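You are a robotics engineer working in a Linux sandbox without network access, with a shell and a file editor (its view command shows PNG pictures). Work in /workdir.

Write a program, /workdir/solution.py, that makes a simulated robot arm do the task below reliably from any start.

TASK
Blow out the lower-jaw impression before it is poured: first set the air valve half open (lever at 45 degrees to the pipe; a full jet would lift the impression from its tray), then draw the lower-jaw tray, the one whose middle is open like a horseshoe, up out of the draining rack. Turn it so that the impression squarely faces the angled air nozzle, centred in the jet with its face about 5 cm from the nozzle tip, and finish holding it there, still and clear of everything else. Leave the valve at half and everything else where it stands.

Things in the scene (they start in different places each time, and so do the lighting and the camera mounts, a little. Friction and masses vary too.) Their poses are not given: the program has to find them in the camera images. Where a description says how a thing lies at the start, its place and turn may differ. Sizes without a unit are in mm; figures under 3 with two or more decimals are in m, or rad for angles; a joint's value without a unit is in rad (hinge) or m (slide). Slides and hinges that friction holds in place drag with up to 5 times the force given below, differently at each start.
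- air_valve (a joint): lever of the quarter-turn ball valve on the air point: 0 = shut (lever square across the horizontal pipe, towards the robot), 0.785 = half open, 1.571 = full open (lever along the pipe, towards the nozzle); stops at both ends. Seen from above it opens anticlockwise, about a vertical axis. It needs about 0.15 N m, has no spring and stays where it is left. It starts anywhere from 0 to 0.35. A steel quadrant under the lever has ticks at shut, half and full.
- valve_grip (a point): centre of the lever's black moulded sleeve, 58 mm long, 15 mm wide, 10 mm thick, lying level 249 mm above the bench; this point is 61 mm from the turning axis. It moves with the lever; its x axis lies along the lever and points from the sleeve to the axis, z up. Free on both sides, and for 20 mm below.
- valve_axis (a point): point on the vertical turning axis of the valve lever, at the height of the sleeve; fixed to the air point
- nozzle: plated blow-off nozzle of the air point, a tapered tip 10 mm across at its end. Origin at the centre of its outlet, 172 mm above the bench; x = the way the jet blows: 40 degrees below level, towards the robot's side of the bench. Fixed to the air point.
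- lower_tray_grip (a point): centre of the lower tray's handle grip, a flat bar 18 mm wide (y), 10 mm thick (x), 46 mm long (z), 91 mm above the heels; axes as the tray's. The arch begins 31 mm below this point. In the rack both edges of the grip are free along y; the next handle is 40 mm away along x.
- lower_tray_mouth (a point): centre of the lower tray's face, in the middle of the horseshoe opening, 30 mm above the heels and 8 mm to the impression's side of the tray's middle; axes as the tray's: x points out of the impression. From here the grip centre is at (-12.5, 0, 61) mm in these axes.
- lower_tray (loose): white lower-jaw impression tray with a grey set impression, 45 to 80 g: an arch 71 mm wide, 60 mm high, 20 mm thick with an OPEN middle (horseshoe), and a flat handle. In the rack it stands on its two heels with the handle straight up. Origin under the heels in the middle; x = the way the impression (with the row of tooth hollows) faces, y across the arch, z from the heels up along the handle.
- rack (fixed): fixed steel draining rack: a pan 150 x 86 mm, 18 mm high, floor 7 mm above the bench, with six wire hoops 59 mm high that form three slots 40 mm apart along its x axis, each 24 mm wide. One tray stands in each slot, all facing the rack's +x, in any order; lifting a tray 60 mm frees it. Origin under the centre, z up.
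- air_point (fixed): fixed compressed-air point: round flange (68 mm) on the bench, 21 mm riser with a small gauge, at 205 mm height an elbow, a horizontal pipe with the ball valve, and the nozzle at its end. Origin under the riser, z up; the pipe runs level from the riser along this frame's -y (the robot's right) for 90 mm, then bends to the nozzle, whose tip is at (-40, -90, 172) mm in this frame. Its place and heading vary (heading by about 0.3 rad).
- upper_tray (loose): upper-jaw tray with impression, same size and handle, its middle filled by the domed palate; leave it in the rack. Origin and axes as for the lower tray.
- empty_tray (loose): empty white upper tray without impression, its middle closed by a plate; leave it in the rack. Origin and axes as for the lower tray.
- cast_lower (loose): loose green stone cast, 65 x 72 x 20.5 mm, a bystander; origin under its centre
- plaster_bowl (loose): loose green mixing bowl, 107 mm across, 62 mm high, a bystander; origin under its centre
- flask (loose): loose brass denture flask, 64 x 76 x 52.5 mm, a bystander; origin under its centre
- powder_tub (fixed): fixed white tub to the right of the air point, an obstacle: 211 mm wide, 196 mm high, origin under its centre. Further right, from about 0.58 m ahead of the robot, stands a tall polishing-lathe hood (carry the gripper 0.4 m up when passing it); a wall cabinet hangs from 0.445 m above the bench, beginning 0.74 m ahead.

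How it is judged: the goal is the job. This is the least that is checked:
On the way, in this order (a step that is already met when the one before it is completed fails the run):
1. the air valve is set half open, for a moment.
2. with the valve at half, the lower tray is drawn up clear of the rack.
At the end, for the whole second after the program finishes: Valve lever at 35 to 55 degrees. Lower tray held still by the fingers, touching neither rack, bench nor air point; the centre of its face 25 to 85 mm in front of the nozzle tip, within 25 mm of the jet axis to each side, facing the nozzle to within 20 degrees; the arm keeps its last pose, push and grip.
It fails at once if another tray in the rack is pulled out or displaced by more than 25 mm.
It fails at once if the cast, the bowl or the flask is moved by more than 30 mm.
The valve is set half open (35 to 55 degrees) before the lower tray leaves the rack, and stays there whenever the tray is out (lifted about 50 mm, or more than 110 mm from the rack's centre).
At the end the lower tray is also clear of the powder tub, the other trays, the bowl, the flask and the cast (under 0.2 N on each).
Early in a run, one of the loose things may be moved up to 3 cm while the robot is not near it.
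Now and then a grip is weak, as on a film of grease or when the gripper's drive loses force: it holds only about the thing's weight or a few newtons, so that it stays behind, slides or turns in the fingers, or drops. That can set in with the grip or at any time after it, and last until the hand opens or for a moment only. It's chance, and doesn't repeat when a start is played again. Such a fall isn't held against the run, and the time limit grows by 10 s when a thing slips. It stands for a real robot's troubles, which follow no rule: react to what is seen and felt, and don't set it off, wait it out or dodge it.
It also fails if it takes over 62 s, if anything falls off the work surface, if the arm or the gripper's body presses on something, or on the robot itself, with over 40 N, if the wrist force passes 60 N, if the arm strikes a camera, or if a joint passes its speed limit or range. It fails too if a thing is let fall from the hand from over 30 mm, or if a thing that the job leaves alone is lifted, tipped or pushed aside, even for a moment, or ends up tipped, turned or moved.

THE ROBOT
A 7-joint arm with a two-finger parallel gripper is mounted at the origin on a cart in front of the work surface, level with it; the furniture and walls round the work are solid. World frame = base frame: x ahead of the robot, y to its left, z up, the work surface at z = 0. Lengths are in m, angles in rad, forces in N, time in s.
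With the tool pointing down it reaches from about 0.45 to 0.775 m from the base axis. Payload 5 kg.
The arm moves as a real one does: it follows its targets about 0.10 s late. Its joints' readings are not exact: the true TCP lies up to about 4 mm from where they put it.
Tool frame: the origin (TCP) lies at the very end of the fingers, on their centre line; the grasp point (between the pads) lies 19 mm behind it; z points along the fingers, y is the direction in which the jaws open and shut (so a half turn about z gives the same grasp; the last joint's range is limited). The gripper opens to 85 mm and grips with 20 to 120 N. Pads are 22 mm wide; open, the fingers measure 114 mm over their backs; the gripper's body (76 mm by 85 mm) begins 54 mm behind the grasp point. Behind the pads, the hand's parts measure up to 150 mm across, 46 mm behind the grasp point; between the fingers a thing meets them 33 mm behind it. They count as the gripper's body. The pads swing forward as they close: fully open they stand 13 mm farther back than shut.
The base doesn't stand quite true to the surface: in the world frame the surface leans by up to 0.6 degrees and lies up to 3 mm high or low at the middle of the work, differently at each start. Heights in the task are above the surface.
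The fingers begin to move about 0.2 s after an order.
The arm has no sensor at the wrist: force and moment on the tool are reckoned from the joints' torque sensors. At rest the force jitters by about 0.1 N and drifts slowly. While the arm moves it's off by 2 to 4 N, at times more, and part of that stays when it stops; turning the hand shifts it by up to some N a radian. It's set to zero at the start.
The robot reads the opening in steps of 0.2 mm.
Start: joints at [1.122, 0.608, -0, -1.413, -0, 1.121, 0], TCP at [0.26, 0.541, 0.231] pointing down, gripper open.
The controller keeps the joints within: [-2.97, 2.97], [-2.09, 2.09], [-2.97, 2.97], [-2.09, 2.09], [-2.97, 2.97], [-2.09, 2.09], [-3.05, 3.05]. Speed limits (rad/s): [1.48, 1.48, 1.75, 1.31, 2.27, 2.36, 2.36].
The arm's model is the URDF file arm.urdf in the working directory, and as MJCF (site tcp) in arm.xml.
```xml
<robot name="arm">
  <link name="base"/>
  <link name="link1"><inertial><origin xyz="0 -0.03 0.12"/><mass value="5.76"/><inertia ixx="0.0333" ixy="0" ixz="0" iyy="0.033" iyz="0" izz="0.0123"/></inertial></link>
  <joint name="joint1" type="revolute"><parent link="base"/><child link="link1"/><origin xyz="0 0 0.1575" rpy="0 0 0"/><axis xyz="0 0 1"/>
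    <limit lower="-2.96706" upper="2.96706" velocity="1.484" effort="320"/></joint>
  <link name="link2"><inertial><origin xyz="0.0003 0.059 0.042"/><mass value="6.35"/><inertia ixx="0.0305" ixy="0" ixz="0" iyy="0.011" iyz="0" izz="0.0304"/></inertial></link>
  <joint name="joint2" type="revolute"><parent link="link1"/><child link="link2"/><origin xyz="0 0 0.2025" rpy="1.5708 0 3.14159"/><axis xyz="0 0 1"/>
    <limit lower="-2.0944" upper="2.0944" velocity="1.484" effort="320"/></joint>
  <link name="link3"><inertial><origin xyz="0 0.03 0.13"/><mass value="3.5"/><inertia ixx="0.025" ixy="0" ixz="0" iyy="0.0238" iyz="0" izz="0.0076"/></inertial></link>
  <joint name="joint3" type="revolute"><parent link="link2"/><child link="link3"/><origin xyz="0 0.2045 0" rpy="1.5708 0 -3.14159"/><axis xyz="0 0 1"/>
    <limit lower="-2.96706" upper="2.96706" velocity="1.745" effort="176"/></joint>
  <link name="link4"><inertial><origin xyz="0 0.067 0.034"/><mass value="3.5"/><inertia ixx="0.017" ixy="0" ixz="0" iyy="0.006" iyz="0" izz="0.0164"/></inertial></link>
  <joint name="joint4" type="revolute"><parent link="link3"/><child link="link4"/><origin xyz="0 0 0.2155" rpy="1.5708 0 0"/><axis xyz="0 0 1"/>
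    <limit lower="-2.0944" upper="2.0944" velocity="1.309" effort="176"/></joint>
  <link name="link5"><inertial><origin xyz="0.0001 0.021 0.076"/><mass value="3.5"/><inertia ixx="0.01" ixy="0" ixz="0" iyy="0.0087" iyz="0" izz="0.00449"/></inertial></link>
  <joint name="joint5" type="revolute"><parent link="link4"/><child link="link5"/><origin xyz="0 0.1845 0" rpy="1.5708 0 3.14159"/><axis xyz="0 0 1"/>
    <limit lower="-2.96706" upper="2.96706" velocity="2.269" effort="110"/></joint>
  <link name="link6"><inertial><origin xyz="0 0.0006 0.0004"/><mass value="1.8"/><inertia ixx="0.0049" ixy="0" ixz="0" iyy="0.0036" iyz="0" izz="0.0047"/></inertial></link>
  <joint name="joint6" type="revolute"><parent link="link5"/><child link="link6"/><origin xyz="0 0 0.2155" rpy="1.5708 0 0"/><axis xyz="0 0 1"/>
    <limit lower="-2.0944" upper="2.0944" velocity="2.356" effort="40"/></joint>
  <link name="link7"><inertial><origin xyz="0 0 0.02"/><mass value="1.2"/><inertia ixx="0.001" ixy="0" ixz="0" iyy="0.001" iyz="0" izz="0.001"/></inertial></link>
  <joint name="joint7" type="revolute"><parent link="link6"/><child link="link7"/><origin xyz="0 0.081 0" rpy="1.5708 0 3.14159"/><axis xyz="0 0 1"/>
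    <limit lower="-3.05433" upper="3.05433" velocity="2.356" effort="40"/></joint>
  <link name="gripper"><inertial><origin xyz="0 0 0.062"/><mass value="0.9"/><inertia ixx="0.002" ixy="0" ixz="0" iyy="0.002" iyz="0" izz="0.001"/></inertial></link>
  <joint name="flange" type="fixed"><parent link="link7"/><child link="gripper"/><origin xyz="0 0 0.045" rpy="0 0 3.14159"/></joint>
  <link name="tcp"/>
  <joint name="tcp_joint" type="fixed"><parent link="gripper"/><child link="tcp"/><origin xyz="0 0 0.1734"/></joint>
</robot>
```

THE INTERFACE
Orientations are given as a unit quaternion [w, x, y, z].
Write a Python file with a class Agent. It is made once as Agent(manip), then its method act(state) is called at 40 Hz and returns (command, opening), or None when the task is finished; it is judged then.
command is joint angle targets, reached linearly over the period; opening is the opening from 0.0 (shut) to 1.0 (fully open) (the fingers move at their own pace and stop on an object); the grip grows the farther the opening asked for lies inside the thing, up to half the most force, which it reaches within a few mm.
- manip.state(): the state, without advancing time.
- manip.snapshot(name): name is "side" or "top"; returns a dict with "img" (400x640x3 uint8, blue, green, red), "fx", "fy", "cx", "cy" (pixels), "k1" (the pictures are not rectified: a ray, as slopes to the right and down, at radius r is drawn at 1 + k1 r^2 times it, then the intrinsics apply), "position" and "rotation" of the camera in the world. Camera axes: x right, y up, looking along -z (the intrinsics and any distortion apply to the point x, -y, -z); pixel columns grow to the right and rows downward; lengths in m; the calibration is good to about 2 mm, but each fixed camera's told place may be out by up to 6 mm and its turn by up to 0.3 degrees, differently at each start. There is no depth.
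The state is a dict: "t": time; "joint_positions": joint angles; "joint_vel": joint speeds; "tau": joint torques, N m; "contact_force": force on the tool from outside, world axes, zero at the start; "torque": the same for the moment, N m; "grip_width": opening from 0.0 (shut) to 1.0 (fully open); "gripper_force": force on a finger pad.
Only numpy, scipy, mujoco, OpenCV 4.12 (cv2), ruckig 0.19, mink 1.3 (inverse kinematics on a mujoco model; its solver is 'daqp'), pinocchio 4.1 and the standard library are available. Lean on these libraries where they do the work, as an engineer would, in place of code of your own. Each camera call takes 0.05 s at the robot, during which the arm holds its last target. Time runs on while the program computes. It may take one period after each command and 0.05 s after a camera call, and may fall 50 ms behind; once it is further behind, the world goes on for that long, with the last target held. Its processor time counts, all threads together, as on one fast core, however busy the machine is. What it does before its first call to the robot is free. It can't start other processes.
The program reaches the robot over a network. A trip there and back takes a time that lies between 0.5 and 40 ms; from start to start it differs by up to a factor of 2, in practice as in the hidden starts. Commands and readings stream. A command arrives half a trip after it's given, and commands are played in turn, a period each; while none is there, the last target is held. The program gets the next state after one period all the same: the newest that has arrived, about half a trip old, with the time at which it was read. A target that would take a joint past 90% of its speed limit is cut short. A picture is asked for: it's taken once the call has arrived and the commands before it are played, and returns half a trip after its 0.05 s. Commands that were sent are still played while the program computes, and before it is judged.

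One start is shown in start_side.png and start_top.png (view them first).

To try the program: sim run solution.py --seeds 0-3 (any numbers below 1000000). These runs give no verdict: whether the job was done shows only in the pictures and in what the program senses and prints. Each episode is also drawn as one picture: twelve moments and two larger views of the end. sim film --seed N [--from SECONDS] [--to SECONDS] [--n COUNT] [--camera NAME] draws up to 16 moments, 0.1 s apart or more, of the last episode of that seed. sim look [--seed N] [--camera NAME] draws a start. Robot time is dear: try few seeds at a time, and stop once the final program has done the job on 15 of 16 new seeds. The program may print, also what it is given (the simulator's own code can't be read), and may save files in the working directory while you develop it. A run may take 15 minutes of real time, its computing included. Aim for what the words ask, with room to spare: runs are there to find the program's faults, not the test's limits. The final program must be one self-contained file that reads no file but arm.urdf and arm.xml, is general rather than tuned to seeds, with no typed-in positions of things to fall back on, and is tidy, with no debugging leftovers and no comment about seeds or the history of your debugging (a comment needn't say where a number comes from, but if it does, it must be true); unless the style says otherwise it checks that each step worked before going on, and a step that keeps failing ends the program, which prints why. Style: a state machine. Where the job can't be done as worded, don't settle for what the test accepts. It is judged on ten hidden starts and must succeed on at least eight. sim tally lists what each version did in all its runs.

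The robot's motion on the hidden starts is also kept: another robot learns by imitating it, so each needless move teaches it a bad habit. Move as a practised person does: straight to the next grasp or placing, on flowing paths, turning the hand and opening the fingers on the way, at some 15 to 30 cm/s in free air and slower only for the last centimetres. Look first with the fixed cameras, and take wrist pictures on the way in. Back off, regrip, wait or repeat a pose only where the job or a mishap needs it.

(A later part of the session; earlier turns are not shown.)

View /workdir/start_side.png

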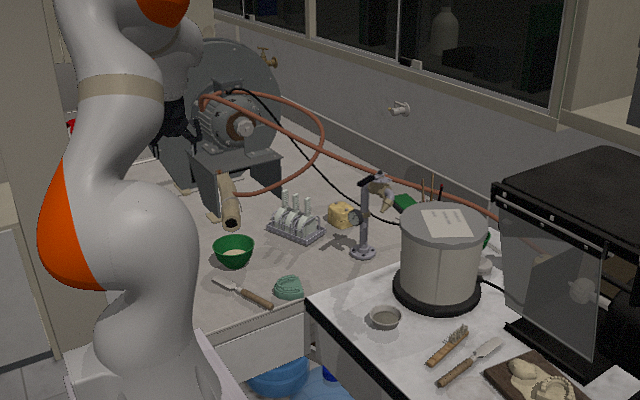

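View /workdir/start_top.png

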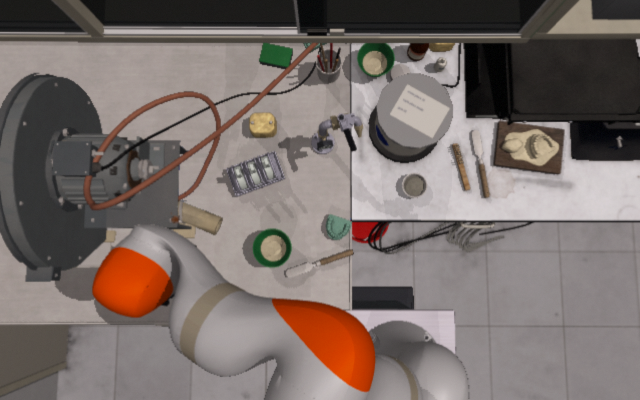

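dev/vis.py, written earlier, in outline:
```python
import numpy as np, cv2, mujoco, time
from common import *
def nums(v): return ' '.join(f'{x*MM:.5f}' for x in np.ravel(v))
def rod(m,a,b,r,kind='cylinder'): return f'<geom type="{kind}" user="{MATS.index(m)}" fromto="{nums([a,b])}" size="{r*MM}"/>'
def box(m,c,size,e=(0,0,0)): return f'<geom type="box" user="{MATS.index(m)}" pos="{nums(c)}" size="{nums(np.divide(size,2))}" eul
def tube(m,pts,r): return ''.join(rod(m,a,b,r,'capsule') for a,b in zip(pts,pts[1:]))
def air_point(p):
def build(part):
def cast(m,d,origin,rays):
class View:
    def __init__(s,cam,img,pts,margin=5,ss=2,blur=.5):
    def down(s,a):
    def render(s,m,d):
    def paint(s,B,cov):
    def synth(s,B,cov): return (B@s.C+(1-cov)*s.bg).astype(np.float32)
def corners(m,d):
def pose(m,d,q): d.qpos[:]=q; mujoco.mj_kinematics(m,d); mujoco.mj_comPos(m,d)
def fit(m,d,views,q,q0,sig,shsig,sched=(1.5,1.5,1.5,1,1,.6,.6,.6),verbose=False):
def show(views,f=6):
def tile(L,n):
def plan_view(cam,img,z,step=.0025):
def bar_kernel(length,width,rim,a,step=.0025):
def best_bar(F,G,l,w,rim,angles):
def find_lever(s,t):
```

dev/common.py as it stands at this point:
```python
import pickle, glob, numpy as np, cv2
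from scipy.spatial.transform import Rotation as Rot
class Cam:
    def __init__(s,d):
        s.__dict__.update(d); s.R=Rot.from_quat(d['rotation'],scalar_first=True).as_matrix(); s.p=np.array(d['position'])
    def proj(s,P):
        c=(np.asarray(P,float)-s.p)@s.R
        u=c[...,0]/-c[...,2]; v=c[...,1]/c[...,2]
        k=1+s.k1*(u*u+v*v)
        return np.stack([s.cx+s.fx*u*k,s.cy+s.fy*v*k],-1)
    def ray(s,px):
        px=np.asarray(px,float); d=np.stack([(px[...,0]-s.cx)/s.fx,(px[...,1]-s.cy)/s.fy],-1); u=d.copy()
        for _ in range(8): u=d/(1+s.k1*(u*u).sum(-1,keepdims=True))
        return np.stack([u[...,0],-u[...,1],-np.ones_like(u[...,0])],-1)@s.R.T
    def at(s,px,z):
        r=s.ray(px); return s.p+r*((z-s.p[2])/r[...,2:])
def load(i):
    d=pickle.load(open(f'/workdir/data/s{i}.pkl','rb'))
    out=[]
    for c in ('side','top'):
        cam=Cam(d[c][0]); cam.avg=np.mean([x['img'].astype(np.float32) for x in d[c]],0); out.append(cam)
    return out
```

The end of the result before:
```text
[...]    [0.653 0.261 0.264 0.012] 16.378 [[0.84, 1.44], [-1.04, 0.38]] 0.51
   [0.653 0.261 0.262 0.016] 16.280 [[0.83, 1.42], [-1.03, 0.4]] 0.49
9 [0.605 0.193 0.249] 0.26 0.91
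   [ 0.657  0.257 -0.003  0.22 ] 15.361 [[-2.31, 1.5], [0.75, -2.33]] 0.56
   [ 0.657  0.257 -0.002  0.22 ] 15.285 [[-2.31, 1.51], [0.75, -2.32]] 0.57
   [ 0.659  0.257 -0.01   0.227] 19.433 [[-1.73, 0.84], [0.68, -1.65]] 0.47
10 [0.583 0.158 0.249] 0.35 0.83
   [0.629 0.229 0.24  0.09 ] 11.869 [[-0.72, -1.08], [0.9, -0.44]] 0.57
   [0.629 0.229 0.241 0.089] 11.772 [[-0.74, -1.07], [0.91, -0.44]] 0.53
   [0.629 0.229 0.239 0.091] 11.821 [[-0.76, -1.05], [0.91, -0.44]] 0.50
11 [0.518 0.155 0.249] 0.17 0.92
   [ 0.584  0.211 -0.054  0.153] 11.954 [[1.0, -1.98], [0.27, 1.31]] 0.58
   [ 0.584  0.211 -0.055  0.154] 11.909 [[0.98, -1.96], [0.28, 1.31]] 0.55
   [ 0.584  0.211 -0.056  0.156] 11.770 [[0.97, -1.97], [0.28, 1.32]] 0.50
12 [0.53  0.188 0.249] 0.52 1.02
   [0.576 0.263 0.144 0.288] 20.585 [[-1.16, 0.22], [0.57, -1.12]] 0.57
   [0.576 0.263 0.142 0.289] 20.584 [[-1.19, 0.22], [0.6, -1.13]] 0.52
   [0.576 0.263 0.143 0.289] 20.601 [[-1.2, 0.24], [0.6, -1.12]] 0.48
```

```bash
cd /workdir/dev; cat > shape.py <<'E'
from vis import *
from multiprocessing import Pool
cv2.setNumThreads(1)
def normal_eq(a):
    builder,P,keys,cams,q,shifts,sig,ss=a
    m,d=build(builder(P)); pose(m,d,q); V=[View(c,c.avg,corners(m,d),5,ss=ss,blur=b) for c,b in cams]
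    for v,s in zip(V,shifts): v.shift=np.array(s)
    q0=np.array(q); q0[4 if builder is air_point else 3:]=0
    q,c=fit(m,d,V,q,q0,sig,[1.5]*len(V),(.6,.6,.5))
    S0=[v.paint(*v.render(m,d)) for v in V]
    for v,S in zip(V,S0): v.S=S
    flat=lambda L:np.concatenate([x.reshape(-1,3) for x in L])
    r=flat([v.img for v in V])-flat(S0)
    def S(m,d): return flat([v.synth(*v.render(m,d)) for v in V])
    J=[]
    for k in keys:
        o=[]
        for e in(.7,-.7):
            mm,dd=build(builder({**P,k:P[k]+e})); pose(mm,dd,q); o.append(S(mm,dd))
        J.append((o[0]-o[1])/1.4)
    S0=flat(S0)
    for j in range(len(q)):
        e=np.zeros(len(q)); e[j]=.001 if m.jnt_type[j]==2 else .02; pose(m,d,q+e); a=S(m,d); pose(m,d,q-e); J.append((a-S(m,d))/2)
    pose(m,d,q)
    for v in V:
        for j in(0,1):
            v.shift[j]+=.4; a=S(m,d); v.shift[j]-=.8; J.append((a-S(m,d))/2); v.shift[j]+=.4
    J=np.stack(J,-1); w=1/np.sqrt(1+(r**2).mean(1)/15**2)/15**2/3
    Jw=(J*w[:,None,None]).reshape(-1,J.shape[-1]); H=Jw.T@J.reshape(-1,J.shape[-1]); g=Jw.T@r.ravel(); n=len(keys)
    K=H[:n,n:]@np.linalg.inv(H[n:,n:]+.1*np.eye(len(H)-n))
    return H[:n,:n]-K@H[n:,:n],g[:n]-K@g[n:],q,[v.shift for v in V],c,show(V,7)
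def refine(builder,P,keys,items,sig,iters,ss=2):
    with Pool(4) as p:
        for it in range(iters):
            R=p.map(normal_eq,[(builder,P,keys,c,q,s,sig,ss) for c,q,s in items])
            H=sum(r[0] for r in R); dx=np.clip(1.5*np.linalg.solve(H+3*np.eye(len(keys)),sum(r[1] for r in R)),-1.5,1.5)
            for k,e in zip(keys,dx): P[k]=round(float(P[k]+e),2)
            items=[(i[0],r[2],r[3]) for i,r in zip(items,R)]; print(it,np.mean([r[4] for r in R]),flush=True)
    print(P); return items,R
if __name__=='__main__':
    A=pickle.load(open('air.pkl','rb')); ids=[0,2,3,4,5,6,7,8,9,10,11,12]
    items,R=refine(air_point,AP,list(AP),[(list(zip(load(i),(.35,.55))),*A[i]) for i in ids],[.05,.05,.5,.5],7)
    pickle.dump(AP,open('ap.pkl','wb'))
    for i in items: print(i[1].round(3))
    L=sum((R[i][5] for i in (0,3)),[]); cv2.imwrite('/tmp/a.png',tile(L[::2]+L[1::2],2))
E
export OMP_NUM_THREADS=1; time python shape.py
```

View /tmp/a.png

```text
0 15.649333
1 14.586795
2 13.7688055
3 13.193894
4 12.693988
5 12.400092
6 12.161423
{'bo': 25.31, 'ba': 44.29, 'fh': 7.92, 'bh': 20.22, 'br': 16.8, 'er': 6.59, 'gz': 118.93, 'gx0': 24.38, 'gx1': 40.47, 'gr': 20.3, 'cz': 118.79, 'cr': 13.6, 'ay': 47.28, 'v0': 23.45, 'v1': 70.49, 'vr': 15.0, 'hr': 17.43, 'hw': 12.17, 'qz': 236.0, 'qr': 33.45, 'nz': 251.2, 'nr': 5.53, 'n1': 23.45, 'n2': 34.95, 'nnr': 11.28, 'b1': 78.45, 'pr': 9.23, 'lz': 241.78}
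[ 0.648  0.217 -0.137  0.035]
[0.655 0.271 0.007 0.18 ]
[ 0.633  0.31  -0.172  0.368]
[0.646 0.229 0.179 0.31 ]
[0.656 0.249 0.104 0.095]
[0.623 0.243 0.14  0.03 ]
[ 0.567  0.215 -0.082  0.24 ]
[0.653 0.261 0.264 0.042]
[ 0.656  0.256 -0.008  0.254]
[0.629 0.228 0.238 0.122]
[ 0.584  0.211 -0.057  0.187]
[0.576 0.263 0.144 0.318]

real	1m46.218s
user	6m16.560s
sys	0m6.058s
```

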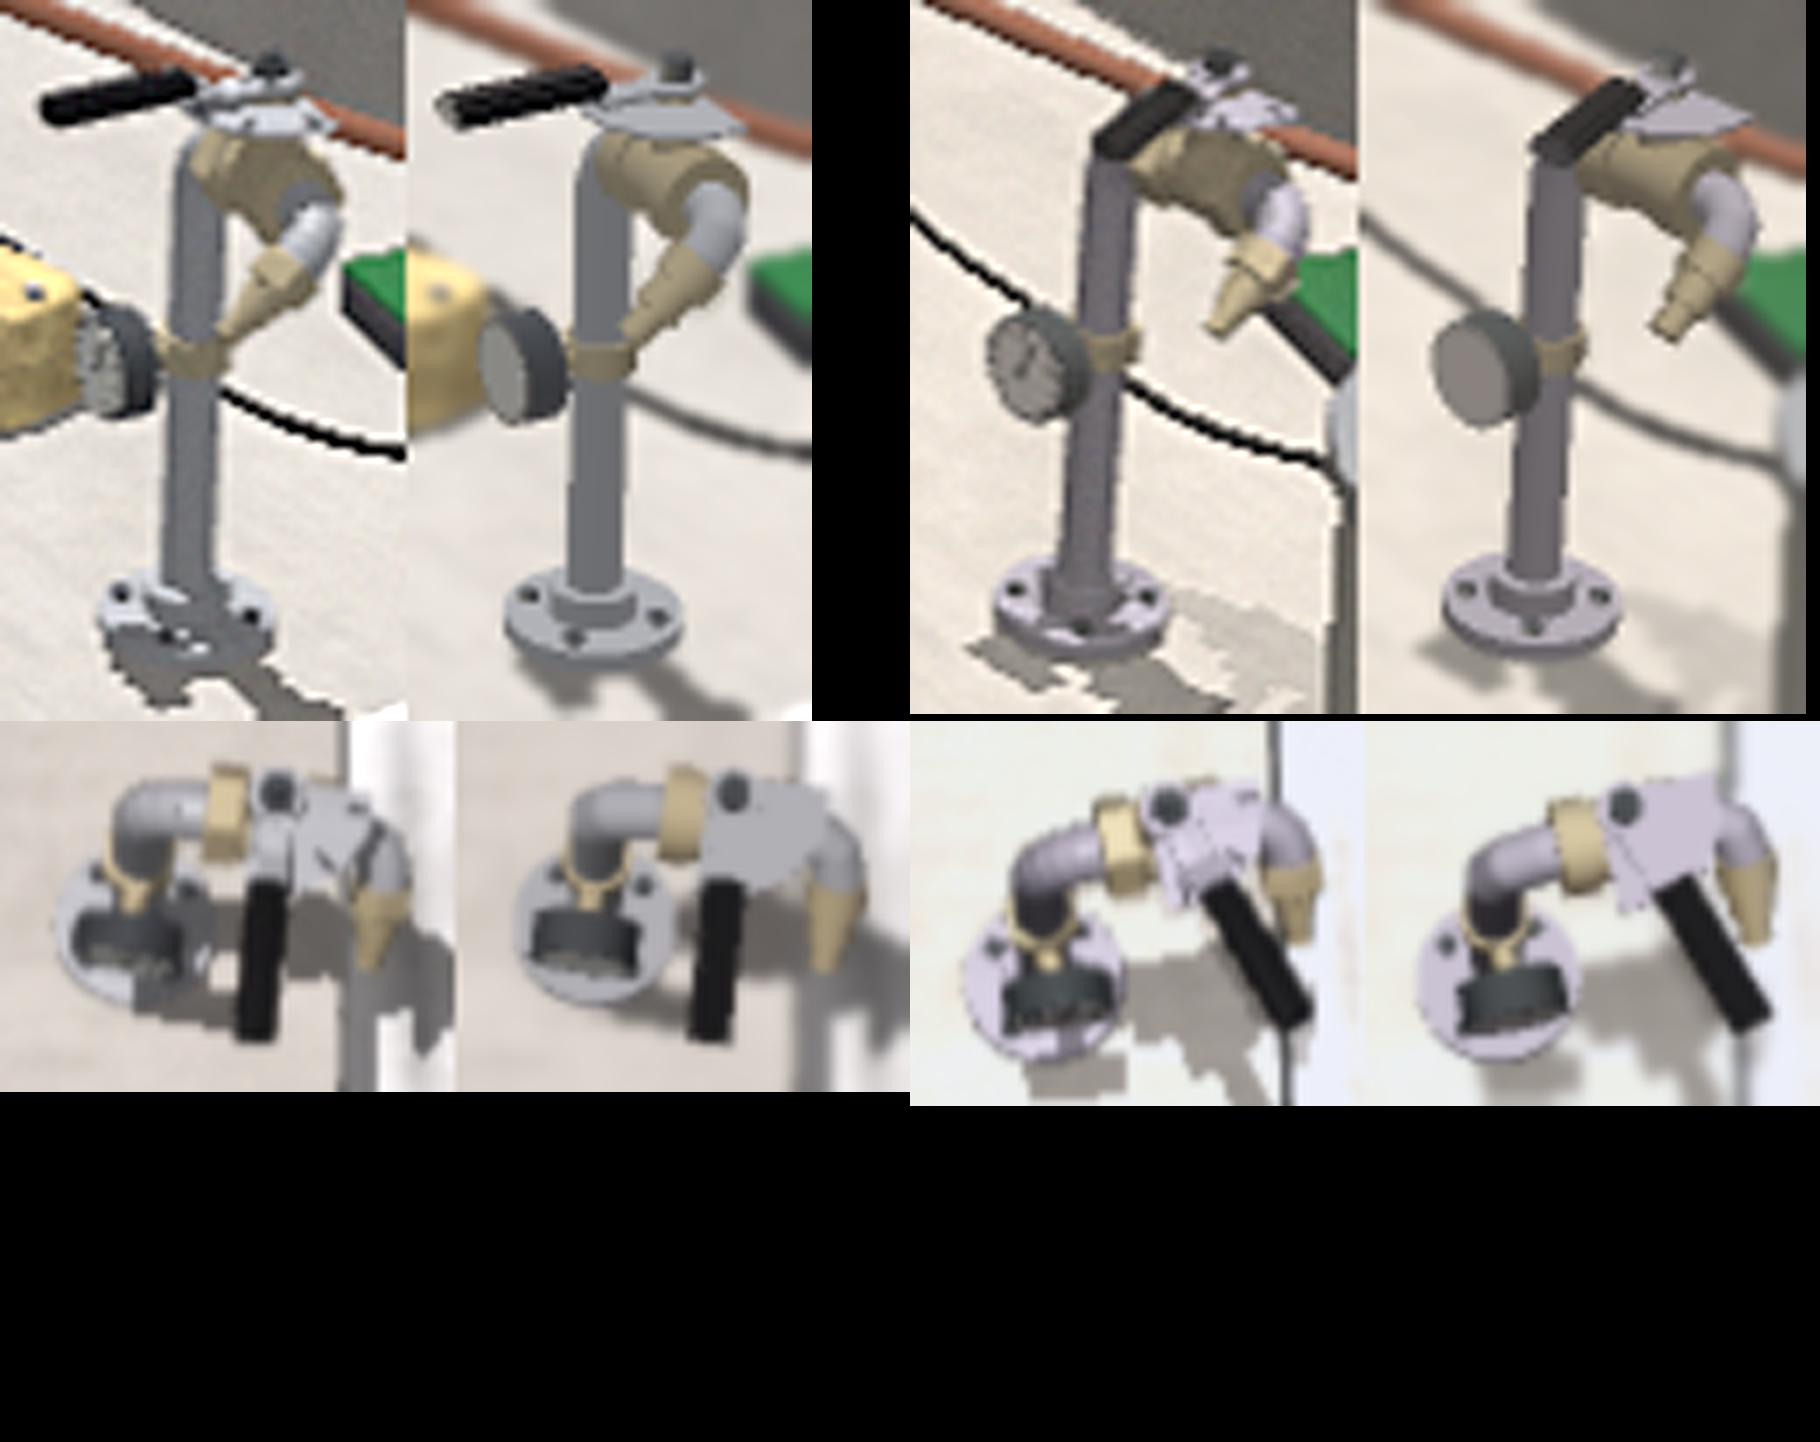

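```bash
cd /workdir/dev; cat > rackm.py <<'E'
from vis import *
RP=dict(hx=13.5,hy=39,hz=57.5,cr=12,wr=1.5,rz=34,ry=39,pt=1.5,pz=18,px=75,py=43,
  a0=35.5,a1=35,a2=33,a3=27,a4=17,a5=9, tf=10,tb=10,top=60,nw=7,hw=9,ht=114,hxo=4.5,
  h0=18,h1=17,h2=14,h3=8,hh=42)
def slab(name,outer,inner,x0,x1):
    """mesh between two outlines (y,z), extruded along x"""
    n=len(outer); V=[(x,*p) for x in(x0,x1) for c in(outer,inner) for p in c]; F=[]
    def quad(a,b,c,d): F.extend([a,b,c,a,c,d])
    for i in range(n-1):
        o,I=i,n+i
        quad(o+2*n,o+1+2*n,I+1+2*n,I+2*n); quad(o,I,I+1,o+1); quad(o,o+1,o+1+2*n,o+2*n); quad(I,I+2*n,I+1+2*n,I+1)
    quad(0,2*n,3*n,n); quad(n-1,2*n-1,4*n-1,3*n-1)
    return f'<mesh name="{name}" inertia="shell" vertex="{nums(V)}" face="{" ".join(map(str,F))}"/>'
def sym(h): return h+[(-y,z) for y,z in h[-2::-1]]
def rack(p,holes=(0,0,0)):
    g=type('P',(),p)
    s=box('steel',(0,0,3.5),(2*g.px,2*g.py,7))
    for e in(1,-1):
        s+=box('steel',(e*(g.px-g.pt/2),0,g.pz/2),(g.pt,2*g.py,g.pz))+box('steel',(0,e*(g.py-g.pt/2),g.pz/2),(2*g.px,g.pt,g.pz))
        s+=rod('wire',(-40-g.hx,e*g.ry,g.rz),(40+g.hx,e*g.ry,g.rz),g.wr)
        for c in(-40,0,40):
            half=[(g.hy,7),(g.hy,g.hz-g.cr),(g.hy-.293*g.cr,g.hz-.293*g.cr),(g.hy-g.cr,g.hz)]
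            s+=tube('wire',[(c+e*g.hx,y,z) for y,z in half+[(-y,z) for y,z in half[::-1]]],g.wr)
    outer=sym([(g.a0,0),(g.a1,15),(g.a2,30),(g.a3,44),(g.a4,54),(g.a5,g.top-1.7),(0,g.top)])
    inner=sym([(g.h0,0),(g.h1,12),(g.h2,26),(g.h3,36),(g.h3*.66,(36+g.hh*2)/3),(g.h3/3,g.hh-.5),(0,g.hh)])
    asset=slab('arch',outer,inner,-g.tb,g.tf)+slab('mid',inner,[(y/100,z/100) for y,z in inner],-g.tb,g.tf)
    for k,c in enumerate((-40,0,40)):
        t=f'<geom type="mesh" mesh="arch" user="5"/>'+('' if holes[k] else '<geom type="mesh" mesh="mid" user="5"/>')
        t+=box('tray',(-g.hxo,0,(g.ht+68)/2),(10,2*g.hw,g.ht-68))+box('tray',(-g.hxo,0,62),(10,2*g.nw,12))
        s+=f'<body pos="{nums((c,0,7))}">{PLANAR}{t}</body>'
    return f'<body name="rack">{PLANAR}{s}</body>',asset
SIG=[.05,.05,.5]+[.001,.001,.02]*3
E
cat > t2.py <<'E'
from rackm import *
from multiprocessing import Pool
import os
cv2.setNumThreads(1)
if os.path.exists('rp.pkl'): RP.update(pickle.load(open('rp.pkl','rb')))
def go(i):
    m,d=build(rack(RP))
    s,t=load(i); P,a,sc=find_rack(t); txt=''
    for h in (a+np.pi,a):
        q=np.r_[P[:2],h,np.zeros(9)]; pose(m,d,q)
        V=[View(c,c.avg,corners(m,d),6) for c in(s,t)]
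        t0=time.time();q,c=fit(m,d,V,q,q,SIG,[1.5,1.5])
        txt+=f'{i}  {q[:3].round(3)} {(q[3:]*1e3).round(1)} {c:.3f} {[v.shift.round(2).tolist() for v in V]} {time.time()-t0:.2f}\n'
    return txt,(q,[v.shift for v in V]),show(V,7)
np.set_printoptions(linewidth=200,suppress=True)
R=Pool(4).map(go,range(13)); print(''.join(r[0] for r in R))
pickle.dump([r[1] for r in R],open('rack.pkl','wb'))
L=sum((R[i][2] for i in (4,5)),[])
cv2.imwrite('/tmp/a.png',tile(L[::2]+L[1::2],2))
E
export OMP_NUM_THREADS=1; python t2.py
```

View /tmp/a.png

```text
0  [0.521 0.368 1.699] [  7.7  -4.9 -14.9   7.5  -1.3 -39.4   7.9  -1.  -11.7] 13.504 [[-1.35, 0.61], [0.46, -1.37]] 0.71
0  [ 0.522  0.375 -1.455] [ -5.1   2.6 -30.5  -2.2   3.2 -60.7  -2.1   7.  -75.9] 18.668 [[-0.74, 1.54], [-0.24, -1.09]] 0.70
1  [0.509 0.413 2.123] [  0.7   1.2   0.7  -0.3  -0.2 -27.7  -2.6  -1.7  44.3] 18.998 [[-0.43, 1.47], [-0.41, -0.78]] 0.79
1  [ 0.509  0.413 -1.016] [  5.3   2.2   6.9  -0.4  -0.8 -50.   -4.2  -3.1  61.4] 18.179 [[-0.17, 1.46], [-0.53, -0.54]] 0.78
2  [0.505 0.378 1.734] [  1.1  -2.3   6.1   1.5  -1.4  -9.2   2.5  -2.7 -13.2] 14.661 [[-1.03, -0.99], [0.93, -0.7]] 0.74
2  [ 0.505  0.378 -1.414] [ -3.9   7.  -64.8  -0.8   3.4 -60.4  -1.7   6.5 -61.7] 18.698 [[-0.84, -0.6], [0.66, -0.62]] 0.78
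3  [0.493 0.362 1.967] [ 2.4 -0.   4.4  1.3 -0.7 22.4  2.7 -2.4 17.9] 12.468 [[0.16, 1.44], [-0.73, -0.18]] 0.78
3  [ 0.493  0.362 -1.183] [   4.5    2.   -86.9    3.7    1.4 -107.4    1.3    1.9  -99. ] 18.675 [[0.17, 1.39], [-0.71, -0.15]] 0.82
4  [0.532 0.384 1.734] [  2.2  -0.7 -21.8   2.7  -2.2 -36.    3.3  -1.9 -17.7] 11.779 [[0.55, 0.4], [-0.43, 0.39]] 0.73
4  [ 0.532  0.384 -1.411] [ -4.1   5.9 -41.7  -2.6   3.6 -44.7  -2.5   2.3 -33.8] 17.617 [[0.61, 0.53], [-0.52, 0.42]] 0.79
5  [0.528 0.401 1.825] [  0.2   1.4  34.6  -0.8  -1.1 -21.   -0.6   2.   10.1] 13.121 [[-0.63, -0.91], [0.67, -0.35]] 0.73
5  [ 0.528  0.401 -1.325] [   5.3   -0.5  -40.9    3.6    2.  -164.7    2.     1.2 -108.8] 19.200 [[-0.49, -0.84], [0.58, -0.24]] 0.75
6  [0.519 0.376 1.869] [  0.3   0.2  18.7   1.5  -1.2 -24.1   0.9  -2.4  21.5] 9.014 [[0.23, -1.68], [0.6, 0.67]] 0.74
6  [ 0.518  0.376 -1.286] [  6.6   2.7 -26.7   4.1   1.6 -80.6   5.2   1.7 -92.3] 13.844 [[0.16, -1.57], [0.59, 0.57]] 0.74
7  [0.52  0.406 1.799] [  1.3  -1.   20.5   0.9   0.8 -17.    2.1  -0.5 -28.2] 12.368 [[-1.33, -0.18], [0.68, -1.14]] 0.73
7  [ 0.52   0.406 -1.351] [   1.2    2.5 -102.4   -0.5    2.7 -115.4    0.6    4.6 -130.3] 20.190 [[-1.23, 0.06], [0.53, -1.1]] 0.74
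8  [0.506 0.4   2.053] [  3.4  -3.9  12.8   4.2  -3.2 -11.4   3.   -3.4  -5.1] 14.859 [[0.8, 1.84], [-1.15, 0.23]] 0.79
8  [ 0.507  0.399 -1.108] [  5.3   2.2 -44.7   4.2   1.3 -95.3   4.6   3.6 -88.5] 21.246 [[0.08, 1.63], [-0.73, -0.37]] 0.80
9  [0.531 0.377 2.045] [-0.6 -1.1 20.  -0.6 -0.2 25.3 -1.2 -1.5 38.6] 15.855 [[-2.4, 1.94], [0.35, -2.64]] 0.77
9  [ 0.53   0.376 -1.115] [  6.    5.7 -59.    6.4   2.7 -30.4   6.8   5.  -49.2] 20.370 [[-2.45, 2.26], [0.24, -2.77]] 0.79
10  [0.537 0.375 1.765] [ -0.8   0.   -0.5  -1.3  -2.1  -7.3  -1.2   0.1 -25.1] 6.810 [[-0.88, -1.03], [0.9, -0.6]] 0.79
10  [ 0.537  0.375 -1.378] [-1.   1.5  0.3  0.1  2.  20.2  0.2  0.8 -6.3] 9.445 [[-0.77, -0.89], [0.78, -0.52]] 0.80
11  [0.489 0.382 1.721] [ 3.5 -2.7 -2.   2.3 -0.4  9.2  4.1 -2.1  2.6] 10.110 [[1.12, -1.25], [0.0, 1.31]] 0.72
11  [ 0.49   0.381 -1.426] [ -5.8   1.5 -37.2  -3.8   0.5 -26.2  -3.8   2.3 -66.2] 13.785 [[2.71, 0.79], [-1.66, 2.26]] 0.75
12  [0.499 0.412 1.784] [ -0.1  -0.7  19.1   0.3  -0.9   5.1   0.6   1.2 -12.5] 12.439 [[-1.31, 0.95], [0.24, -1.43]] 0.73
12  [ 0.499  0.412 -1.368] [   5.3   -1.4  -64.2    4.     1.3 -106.3    3.1    2.   -94.9] 19.652 [[-1.3, 0.9], [0.25, -1.4]] 0.70
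```

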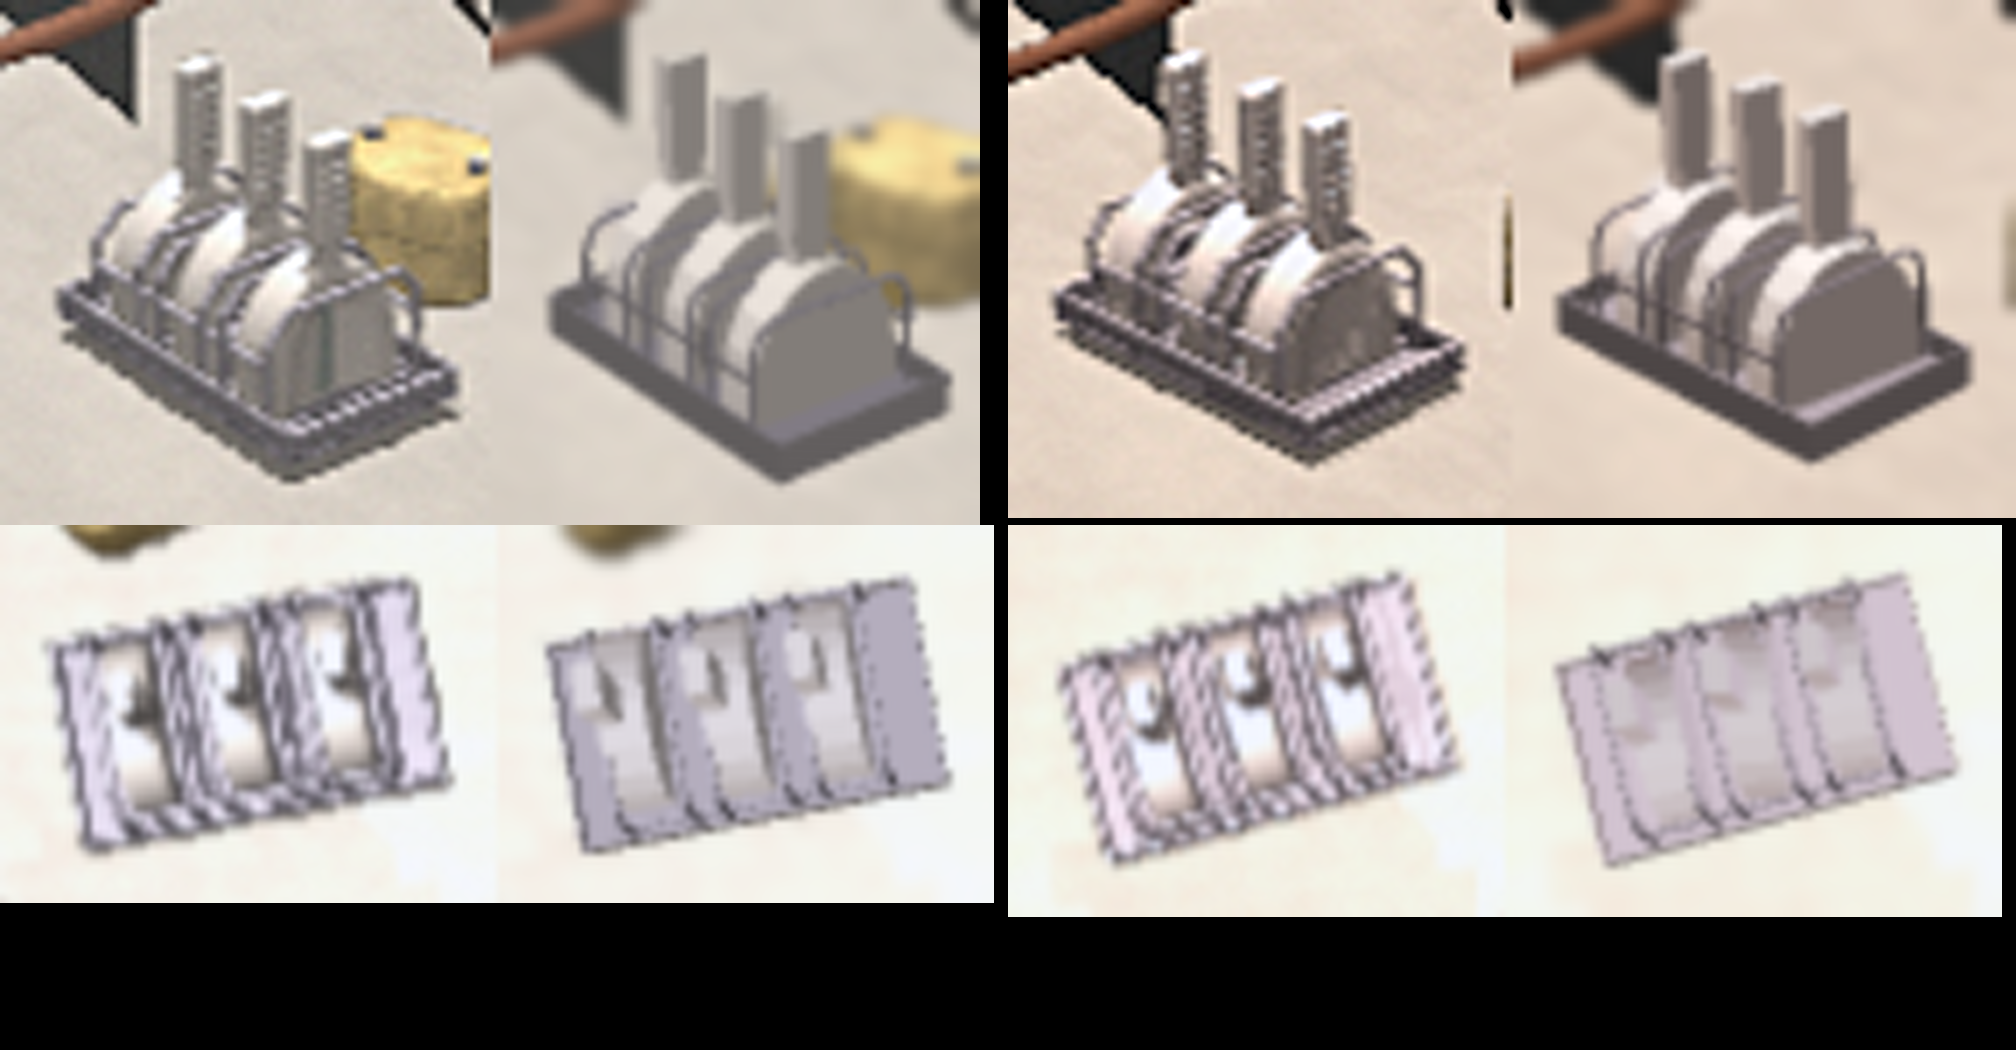

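```bash
cd /workdir/dev; cat > mot.py <<'E'
import numpy as np, mujoco, mink
from scipy.spatial.transform import Rotation as Rot
from scipy.ndimage import convolve1d
DT=.025
LIM=np.array([2.97,2.09,2.97,2.09,2.97,2.09,3.05])
def rz(a): return Rot.from_rotvec([0,0,a]).as_matrix()
def ry(a): return Rot.from_rotvec([0,a,0]).as_matrix()
def rx(a): return Rot.from_rotvec([a,0,0]).as_matrix()
DOWN=np.diag([-1.,1,-1])
class Arm:
    def __init__(s):
        s.m=mujoco.MjModel.from_xml_path('/workdir/arm.xml'); s.c=mink.Configuration(s.m)
        s.task=mink.FrameTask('tcp','site',1.,.3,lm_damping=1e-3)
        s.post=mink.PostureTask(s.m,cost=[0,0,3e-3,0,0,0,0],gain=.1); s.post.set_target(np.zeros(7))
        s.lim=[mink.ConfigurationLimit(s.m,min_distance_from_limits=.03)]
    def fk(s,q):
        s.c.update(q); T=s.c.get_transform_frame_to_world('tcp','site'); return T.translation().copy(),T.rotation().as_matrix()
    def ik(s,q,p,R,n=2):
        s.c.update(q); s.task.set_target(mink.SE3.from_rotation_and_translation(mink.SO3.from_matrix(R),p))
        for _ in range(n): s.c.integrate_inplace(mink.solve_ik(s.c,[s.task,s.post],DT,'daqp',1e-6,limits=s.lim),DT)
        return s.c.q.copy()
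def path(p0,R0,legs,turn=1.1,blend=.45):
    P=[p0]; Q=[Rot.from_matrix(R0).as_quat()]; T=[0.]
    for p,R,v in legs:
        q=Rot.from_matrix(R).as_quat(); q*=np.sign(q@Q[-1]) or 1
        T.append(T[-1]+max(np.linalg.norm(p-P[-1])/v,2*np.arccos(min(1,q@Q[-1]))/turn,1e-3)); P.append(p); Q.append(q)
    t=np.arange(-blend/2,T[-1]+blend/2+DT,DT); w=np.hanning(2*int(blend/DT/2)+3)
    X=convolve1d(np.stack([np.interp(t,T,c) for c in np.c_[P,Q].T],1),w/w.sum(),axis=0,mode='nearest')
    return list(zip(X[:,:3],Rot.from_quat(X[:,3:]).as_matrix()))
if __name__=='__main__':
    import time
    np.set_printoptions(precision=2,suppress=True)
    a=Arm(); q0=np.array([1.122,.608,0,-1.413,0,1.121,0]); print(a.fk(q0))
    for x,y,h in((.56,.21,-.2),(.56,.21,.3),(.56,.31,.3),(.56,.31,-.2),(.66,.21,-.2),(.66,.31,.3)):
        for phi in(0,15,30,45,60):
            A=rz(h); Rt=A@ry(-np.radians(40))@rx(-np.radians(phi))
            mouth=np.array([x,y,0])+A@[-.0783,-.09,.1399]; p=mouth+Rt@[-.0125,0,.061-.019]
            t0=time.time();q=a.ik(np.array([.4,.6,0,-1.6,0,1,0]),p,Rt@DOWN,60)
            print(x,y,h,phi,q,np.linalg.norm(a.fk(q)[0]-p).round(4),round(time.time()-t0,3))
E
python mot.py
```

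```text
(array([0.26, 0.54, 0.23]), array([[ 0.43,  0.9 , -0.  ],
       [ 0.9 , -0.43, -0.  ],
       [-0.  , -0.  , -1.  ]]))
0.56 0.21 -0.2 0 [ 0.68  0.44 -0.02 -2.06 -1.02  0.64 -1.38] 0.0594 0.028
0.56 0.21 -0.2 15 [ 0.8   0.51 -0.01 -2.06 -1.08  0.85 -1.17] 0.0214 0.026
0.56 0.21 -0.2 30 [ 0.85  0.63  0.   -1.95 -0.99  1.07 -1.16] 0.0 0.026
0.56 0.21 -0.2 45 [ 0.86  0.83  0.   -1.71 -0.87  1.35 -1.24] 0.0 0.026
0.56 0.21 -0.2 60 [ 0.84  1.03  0.   -1.45 -0.8   1.63 -1.3 ] 0.0 0.026
0.56 0.21 0.3 0 [-0.37  0.44  0.56 -2.06 -0.37  0.23 -3.02] 0.0664 0.022
0.56 0.21 0.3 15 [ 0.45  0.43 -0.01 -2.06 -1.1   0.43 -1.89] 0.0644 0.019
0.56 0.21 0.3 30 [ 0.68  0.56 -0.01 -2.06 -1.34  0.78 -1.39] 0.042 0.026
0.56 0.21 0.3 45 [ 0.79  0.69 -0.   -2.06 -1.37  1.03 -1.18] 0.0093 0.027
0.56 0.21 0.3 60 [ 0.84  0.86  0.   -1.9  -1.25  1.28 -1.19] 0.0 0.025
0.56 0.31 0.3 0 [ 0.38  0.41  0.06 -2.06 -0.7   0.18 -2.34] 0.0532 0.026
0.56 0.31 0.3 15 [ 0.71  0.48 -0.01 -2.06 -1.3   0.54 -1.48] 0.0364 0.027
0.56 0.31 0.3 30 [ 0.85  0.58 -0.   -2.06 -1.37  0.82 -1.23] 0.0068 0.027
0.56 0.31 0.3 45 [ 0.93  0.75  0.   -1.9  -1.22  1.1  -1.26] 0.0 0.027
0.56 0.31 0.3 60 [ 0.96  0.94  0.   -1.66 -1.11  1.39 -1.32] 0.0 0.026
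0.56 0.31 -0.2 0 [ 0.88  0.48 -0.01 -2.06 -1.15  0.67 -1.08] 0.0244 0.027
0.56 0.31 -0.2 15 [ 0.94  0.57  0.   -1.97 -1.03  0.9  -1.11] 0.0 0.026
0.56 0.31 -0.2 30 [ 0.97  0.75  0.   -1.71 -0.86  1.2  -1.23] 0.0 0.025
0.56 0.31 -0.2 45 [ 0.96  0.95  0.   -1.43 -0.78  1.5  -1.31] 0.0 0.018
0.56 0.31 -0.2 60 [ 0.93  1.16  0.   -1.13 -0.74  1.81 -1.38] 0.0 0.016
0.66 0.21 -0.2 0 [ 0.51  0.48 -0.01 -2.06 -1.38  0.44 -1.18] 0.0176 0.016
0.66 0.21 -0.2 15 [ 0.63  0.57  0.   -1.97 -1.22  0.74 -1.21] 0.0 0.015
0.66 0.21 -0.2 30 [ 0.7   0.74  0.   -1.73 -1.03  1.06 -1.33] 0.0 0.015
0.66 0.21 -0.2 45 [ 0.73  0.93  0.   -1.47 -0.93  1.37 -1.4 ] 0.0 0.015
0.66 0.21 -0.2 60 [ 0.73  1.15  0.   -1.16 -0.9   1.68 -1.48] 0.0 0.015
0.66 0.31 0.3 0 [ 0.29  0.5   0.05 -2.06 -2.82  0.12 -0.31] 0.0028 0.016
0.66 0.31 0.3 15 [ 0.53  0.54  0.   -2.03 -1.71  0.41 -1.23] 0.0 0.017
0.66 0.31 0.3 30 [ 0.69  0.66  0.   -1.89 -1.43  0.75 -1.36] 0.0 0.016
0.66 0.31 0.3 45 [ 0.78  0.83  0.   -1.69 -1.28  1.07 -1.42] 0.0 0.015
0.66 0.31 0.3 60 [ 0.83  1.03  0.   -1.44 -1.19  1.37 -1.47] 0.0 0.016
```

```bash
cd /workdir; cat > dev/closeup.py <<'E'
import sys; sys.path.insert(0,'/workdir/dev')
from mot import *
import pickle
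class Agent:
    def __init__(s,manip):
        s.manip=manip; s.arm=Arm(); s.q=np.array(manip.state()['joint_positions']); s.p,s.R=s.arm.fk(s.q); s.op=1.; s.g=s.run(); s.log=[]; s.pics=[]; s.tag=''
    def act(s,st):
        s.s=st; s.log.append((s.tag,st,s.q.copy(),s.op))
        try: next(s.g)
        except StopIteration:
            pickle.dump((s.log,s.pics),open('data/close3.pkl','wb')); return None
        return s.q,s.op
    def go(s,legs,**k):
        for s.p,s.R in path(s.p,s.R,legs,**k):
            s.q=s.arm.ik(s.q,s.p,s.R); yield
    def goq(s,q,T):
        q0=s.q.copy()
        for u in np.linspace(0,1,int(T/DT)): s.q=q0+(q-q0)*(3*u*u-2*u**3); yield
        s.p,s.R=s.arm.fk(s.q)
    def wait(s,T):
        for _ in range(int(T/DT)): yield
    def snap(s,cams=('side','top'),n=1):
        yield from s.wait(.35)
        s.pics.append((s.tag,s.s,{c:[s.manip.snapshot(c) for _ in range(n)] for c in cams}))
    def run(s):
        h=-.172; a0=.35; ax=np.array([.633,.31,0])+rz(h)@[0,-.0475,.249]
        def lev(a,up=0): return ax+rz(h+a)@[-.066,0,up-.014], rz(h+a)@ry(-.14)@DOWN
        print(s.R.round(2),lev(a0)[1].round(2))
        F=rz(0)
        s.op=.55; s.tag='to valve'
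        yield from s.go([(*lev(a0,.06),.25),(*lev(a0),.1)])
        yield from s.snap()
        s.tag='close'; s.op=14/85; yield from s.wait(.8); yield from s.snap()
        s.tag='turn'; yield from s.go([(*lev(a),.05) for a in np.linspace(a0,.785,8)[1:]])
        yield from s.snap()
        s.tag='open'; s.op=.55; yield from s.wait(.4); yield from s.snap()
        A=rz(1.967); g=np.array([.493,.362,0])+A@[-.040+.0024-.0045,0,.098-.019+.003]; R=A@DOWN
        s.tag='to tray'
        yield from s.go([(*lev(.785,.05),.15),(g+[0,0,.2],R,.25),(g+[0,0,.06],R,.2),(g,R,.08)])
        yield from s.snap()
        s.tag='grip'; s.op=.1; yield from s.wait(.9); yield from s.snap()
        s.tag='lift'; yield from s.go([(g+[0,0,.015],R,.08)]); yield from s.snap()
        yield from s.go([(g+[0,0,.14],R,.15)]); yield from s.snap()
        s.tag='present'
        A=rz(h); Rt=A@ry(-np.radians(40))@rx(-np.radians(30)); mouth=np.array([.633,.31,0])+A@[-.0783,-.09,.1399]; p=mouth+Rt@[-.0125,0,.061-.016]
        yield from s.go([(p+A@[-.05,.08,.04],Rt@DOWN,.2),(p,Rt@DOWN,.12)]); yield from s.snap()
        yield from s.go([(p+A@[-.05,.03,.04],Rt@DOWN,.2),(np.array([.46,.2,.5]),DOWN,.25)])
        s.tag='show'
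        cam=s.manip.snapshot('side'); C=cam['position']; Rc=Rot.from_quat(cam['rotation'],scalar_first=True).as_matrix()
        c=C+Rc@[0,-.03,-.33]; back=(C-c)/np.linalg.norm(C-c); z=np.array([0,0,1.])-back*back[2]; z/=np.linalg.norm(z); B=np.c_[back,np.cross(z,back),z]
        q=s.arm.ik(s.q+[-1.9,0,0,0,0,0,0],c+z*.04,B@DOWN,100); print(q,s.arm.fk(q)[0],c+z*.04)
        q[6]=-2.4; yield from s.goq(q,4.)
        for a in np.arange(-2.4,2.5,np.pi/4):
            q=q.copy(); q[6]=a; yield from s.goq(q,.7); yield from s.snap(('side',),2)
E
cd dev; python - <<'E'
from mot import *
from common import *
a=Arm(); s,t=load(3); C=s.p; c=C+s.R@[0,-.03,-.33]; back=(C-c)/np.linalg.norm(C-c); z=np.array([0,0,1.])-back*back[2]; z/=np.linalg.norm(z); B=np.c_[back,np.cross(z,back),z]
q=a.ik(np.array([.4,.4,0,-1.4,0,1.3,-2.5]),np.array([.46,.2,.5]),DOWN,100);print(q)
q=a.ik(q+[-1.9,0,0,0,0,0,0],c+z*.04,B@DOWN,100); print(q,a.fk(q)[0],c+z*.04,s.proj(c))
for k in (0,np.pi): print(a.ik(np.array([1.122,.608,0,-1.413,0,1.121,0]),np.array([.57,.25,.24]),rz(k+.2)@DOWN,100), a.ik(np.array([1.122,.608,0,-1.413,0,1.121,0]),np.array([.5,.35,.08]),rz(k+1.97)@DOWN,100))
E
```

```text
[ 4.10123199e-01  2.47507913e-01  6.45437159e-06 -1.24269905e+00
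 -7.68510133e-07  1.65138304e+00 -2.73145774e+00]
[-1.33259807e+00  6.94061785e-02 -4.16798900e-06 -1.26631192e+00
 -3.96975973e-01  1.39564049e+00 -2.36885040e+00] [ 0.01480235 -0.54406225  0.61989252] [ 0.01480235 -0.54406225  0.61989252] [315.13337292 260.12612361]
[ 4.13285351e-01  6.48797481e-01  7.60286561e-05 -1.32061883e+00
 -5.13215576e-05  1.17217369e+00 -2.92822447e+00] [ 6.10881646e-01  8.29877392e-01 -2.35007199e-04 -1.46201785e+00
  2.27590735e-04  8.49694788e-01  1.78216552e+00]
[ 4.13370514e-01  6.48797481e-01 -6.07459163e-05 -1.32061883e+00
  3.83528929e-05  1.17217369e+00  2.13309555e-01] [ 6.10701396e-01  8.29877379e-01  4.16578802e-05 -1.46201785e+00
 -4.42028033e-05  8.49694775e-01 -1.35924121e+00]
```

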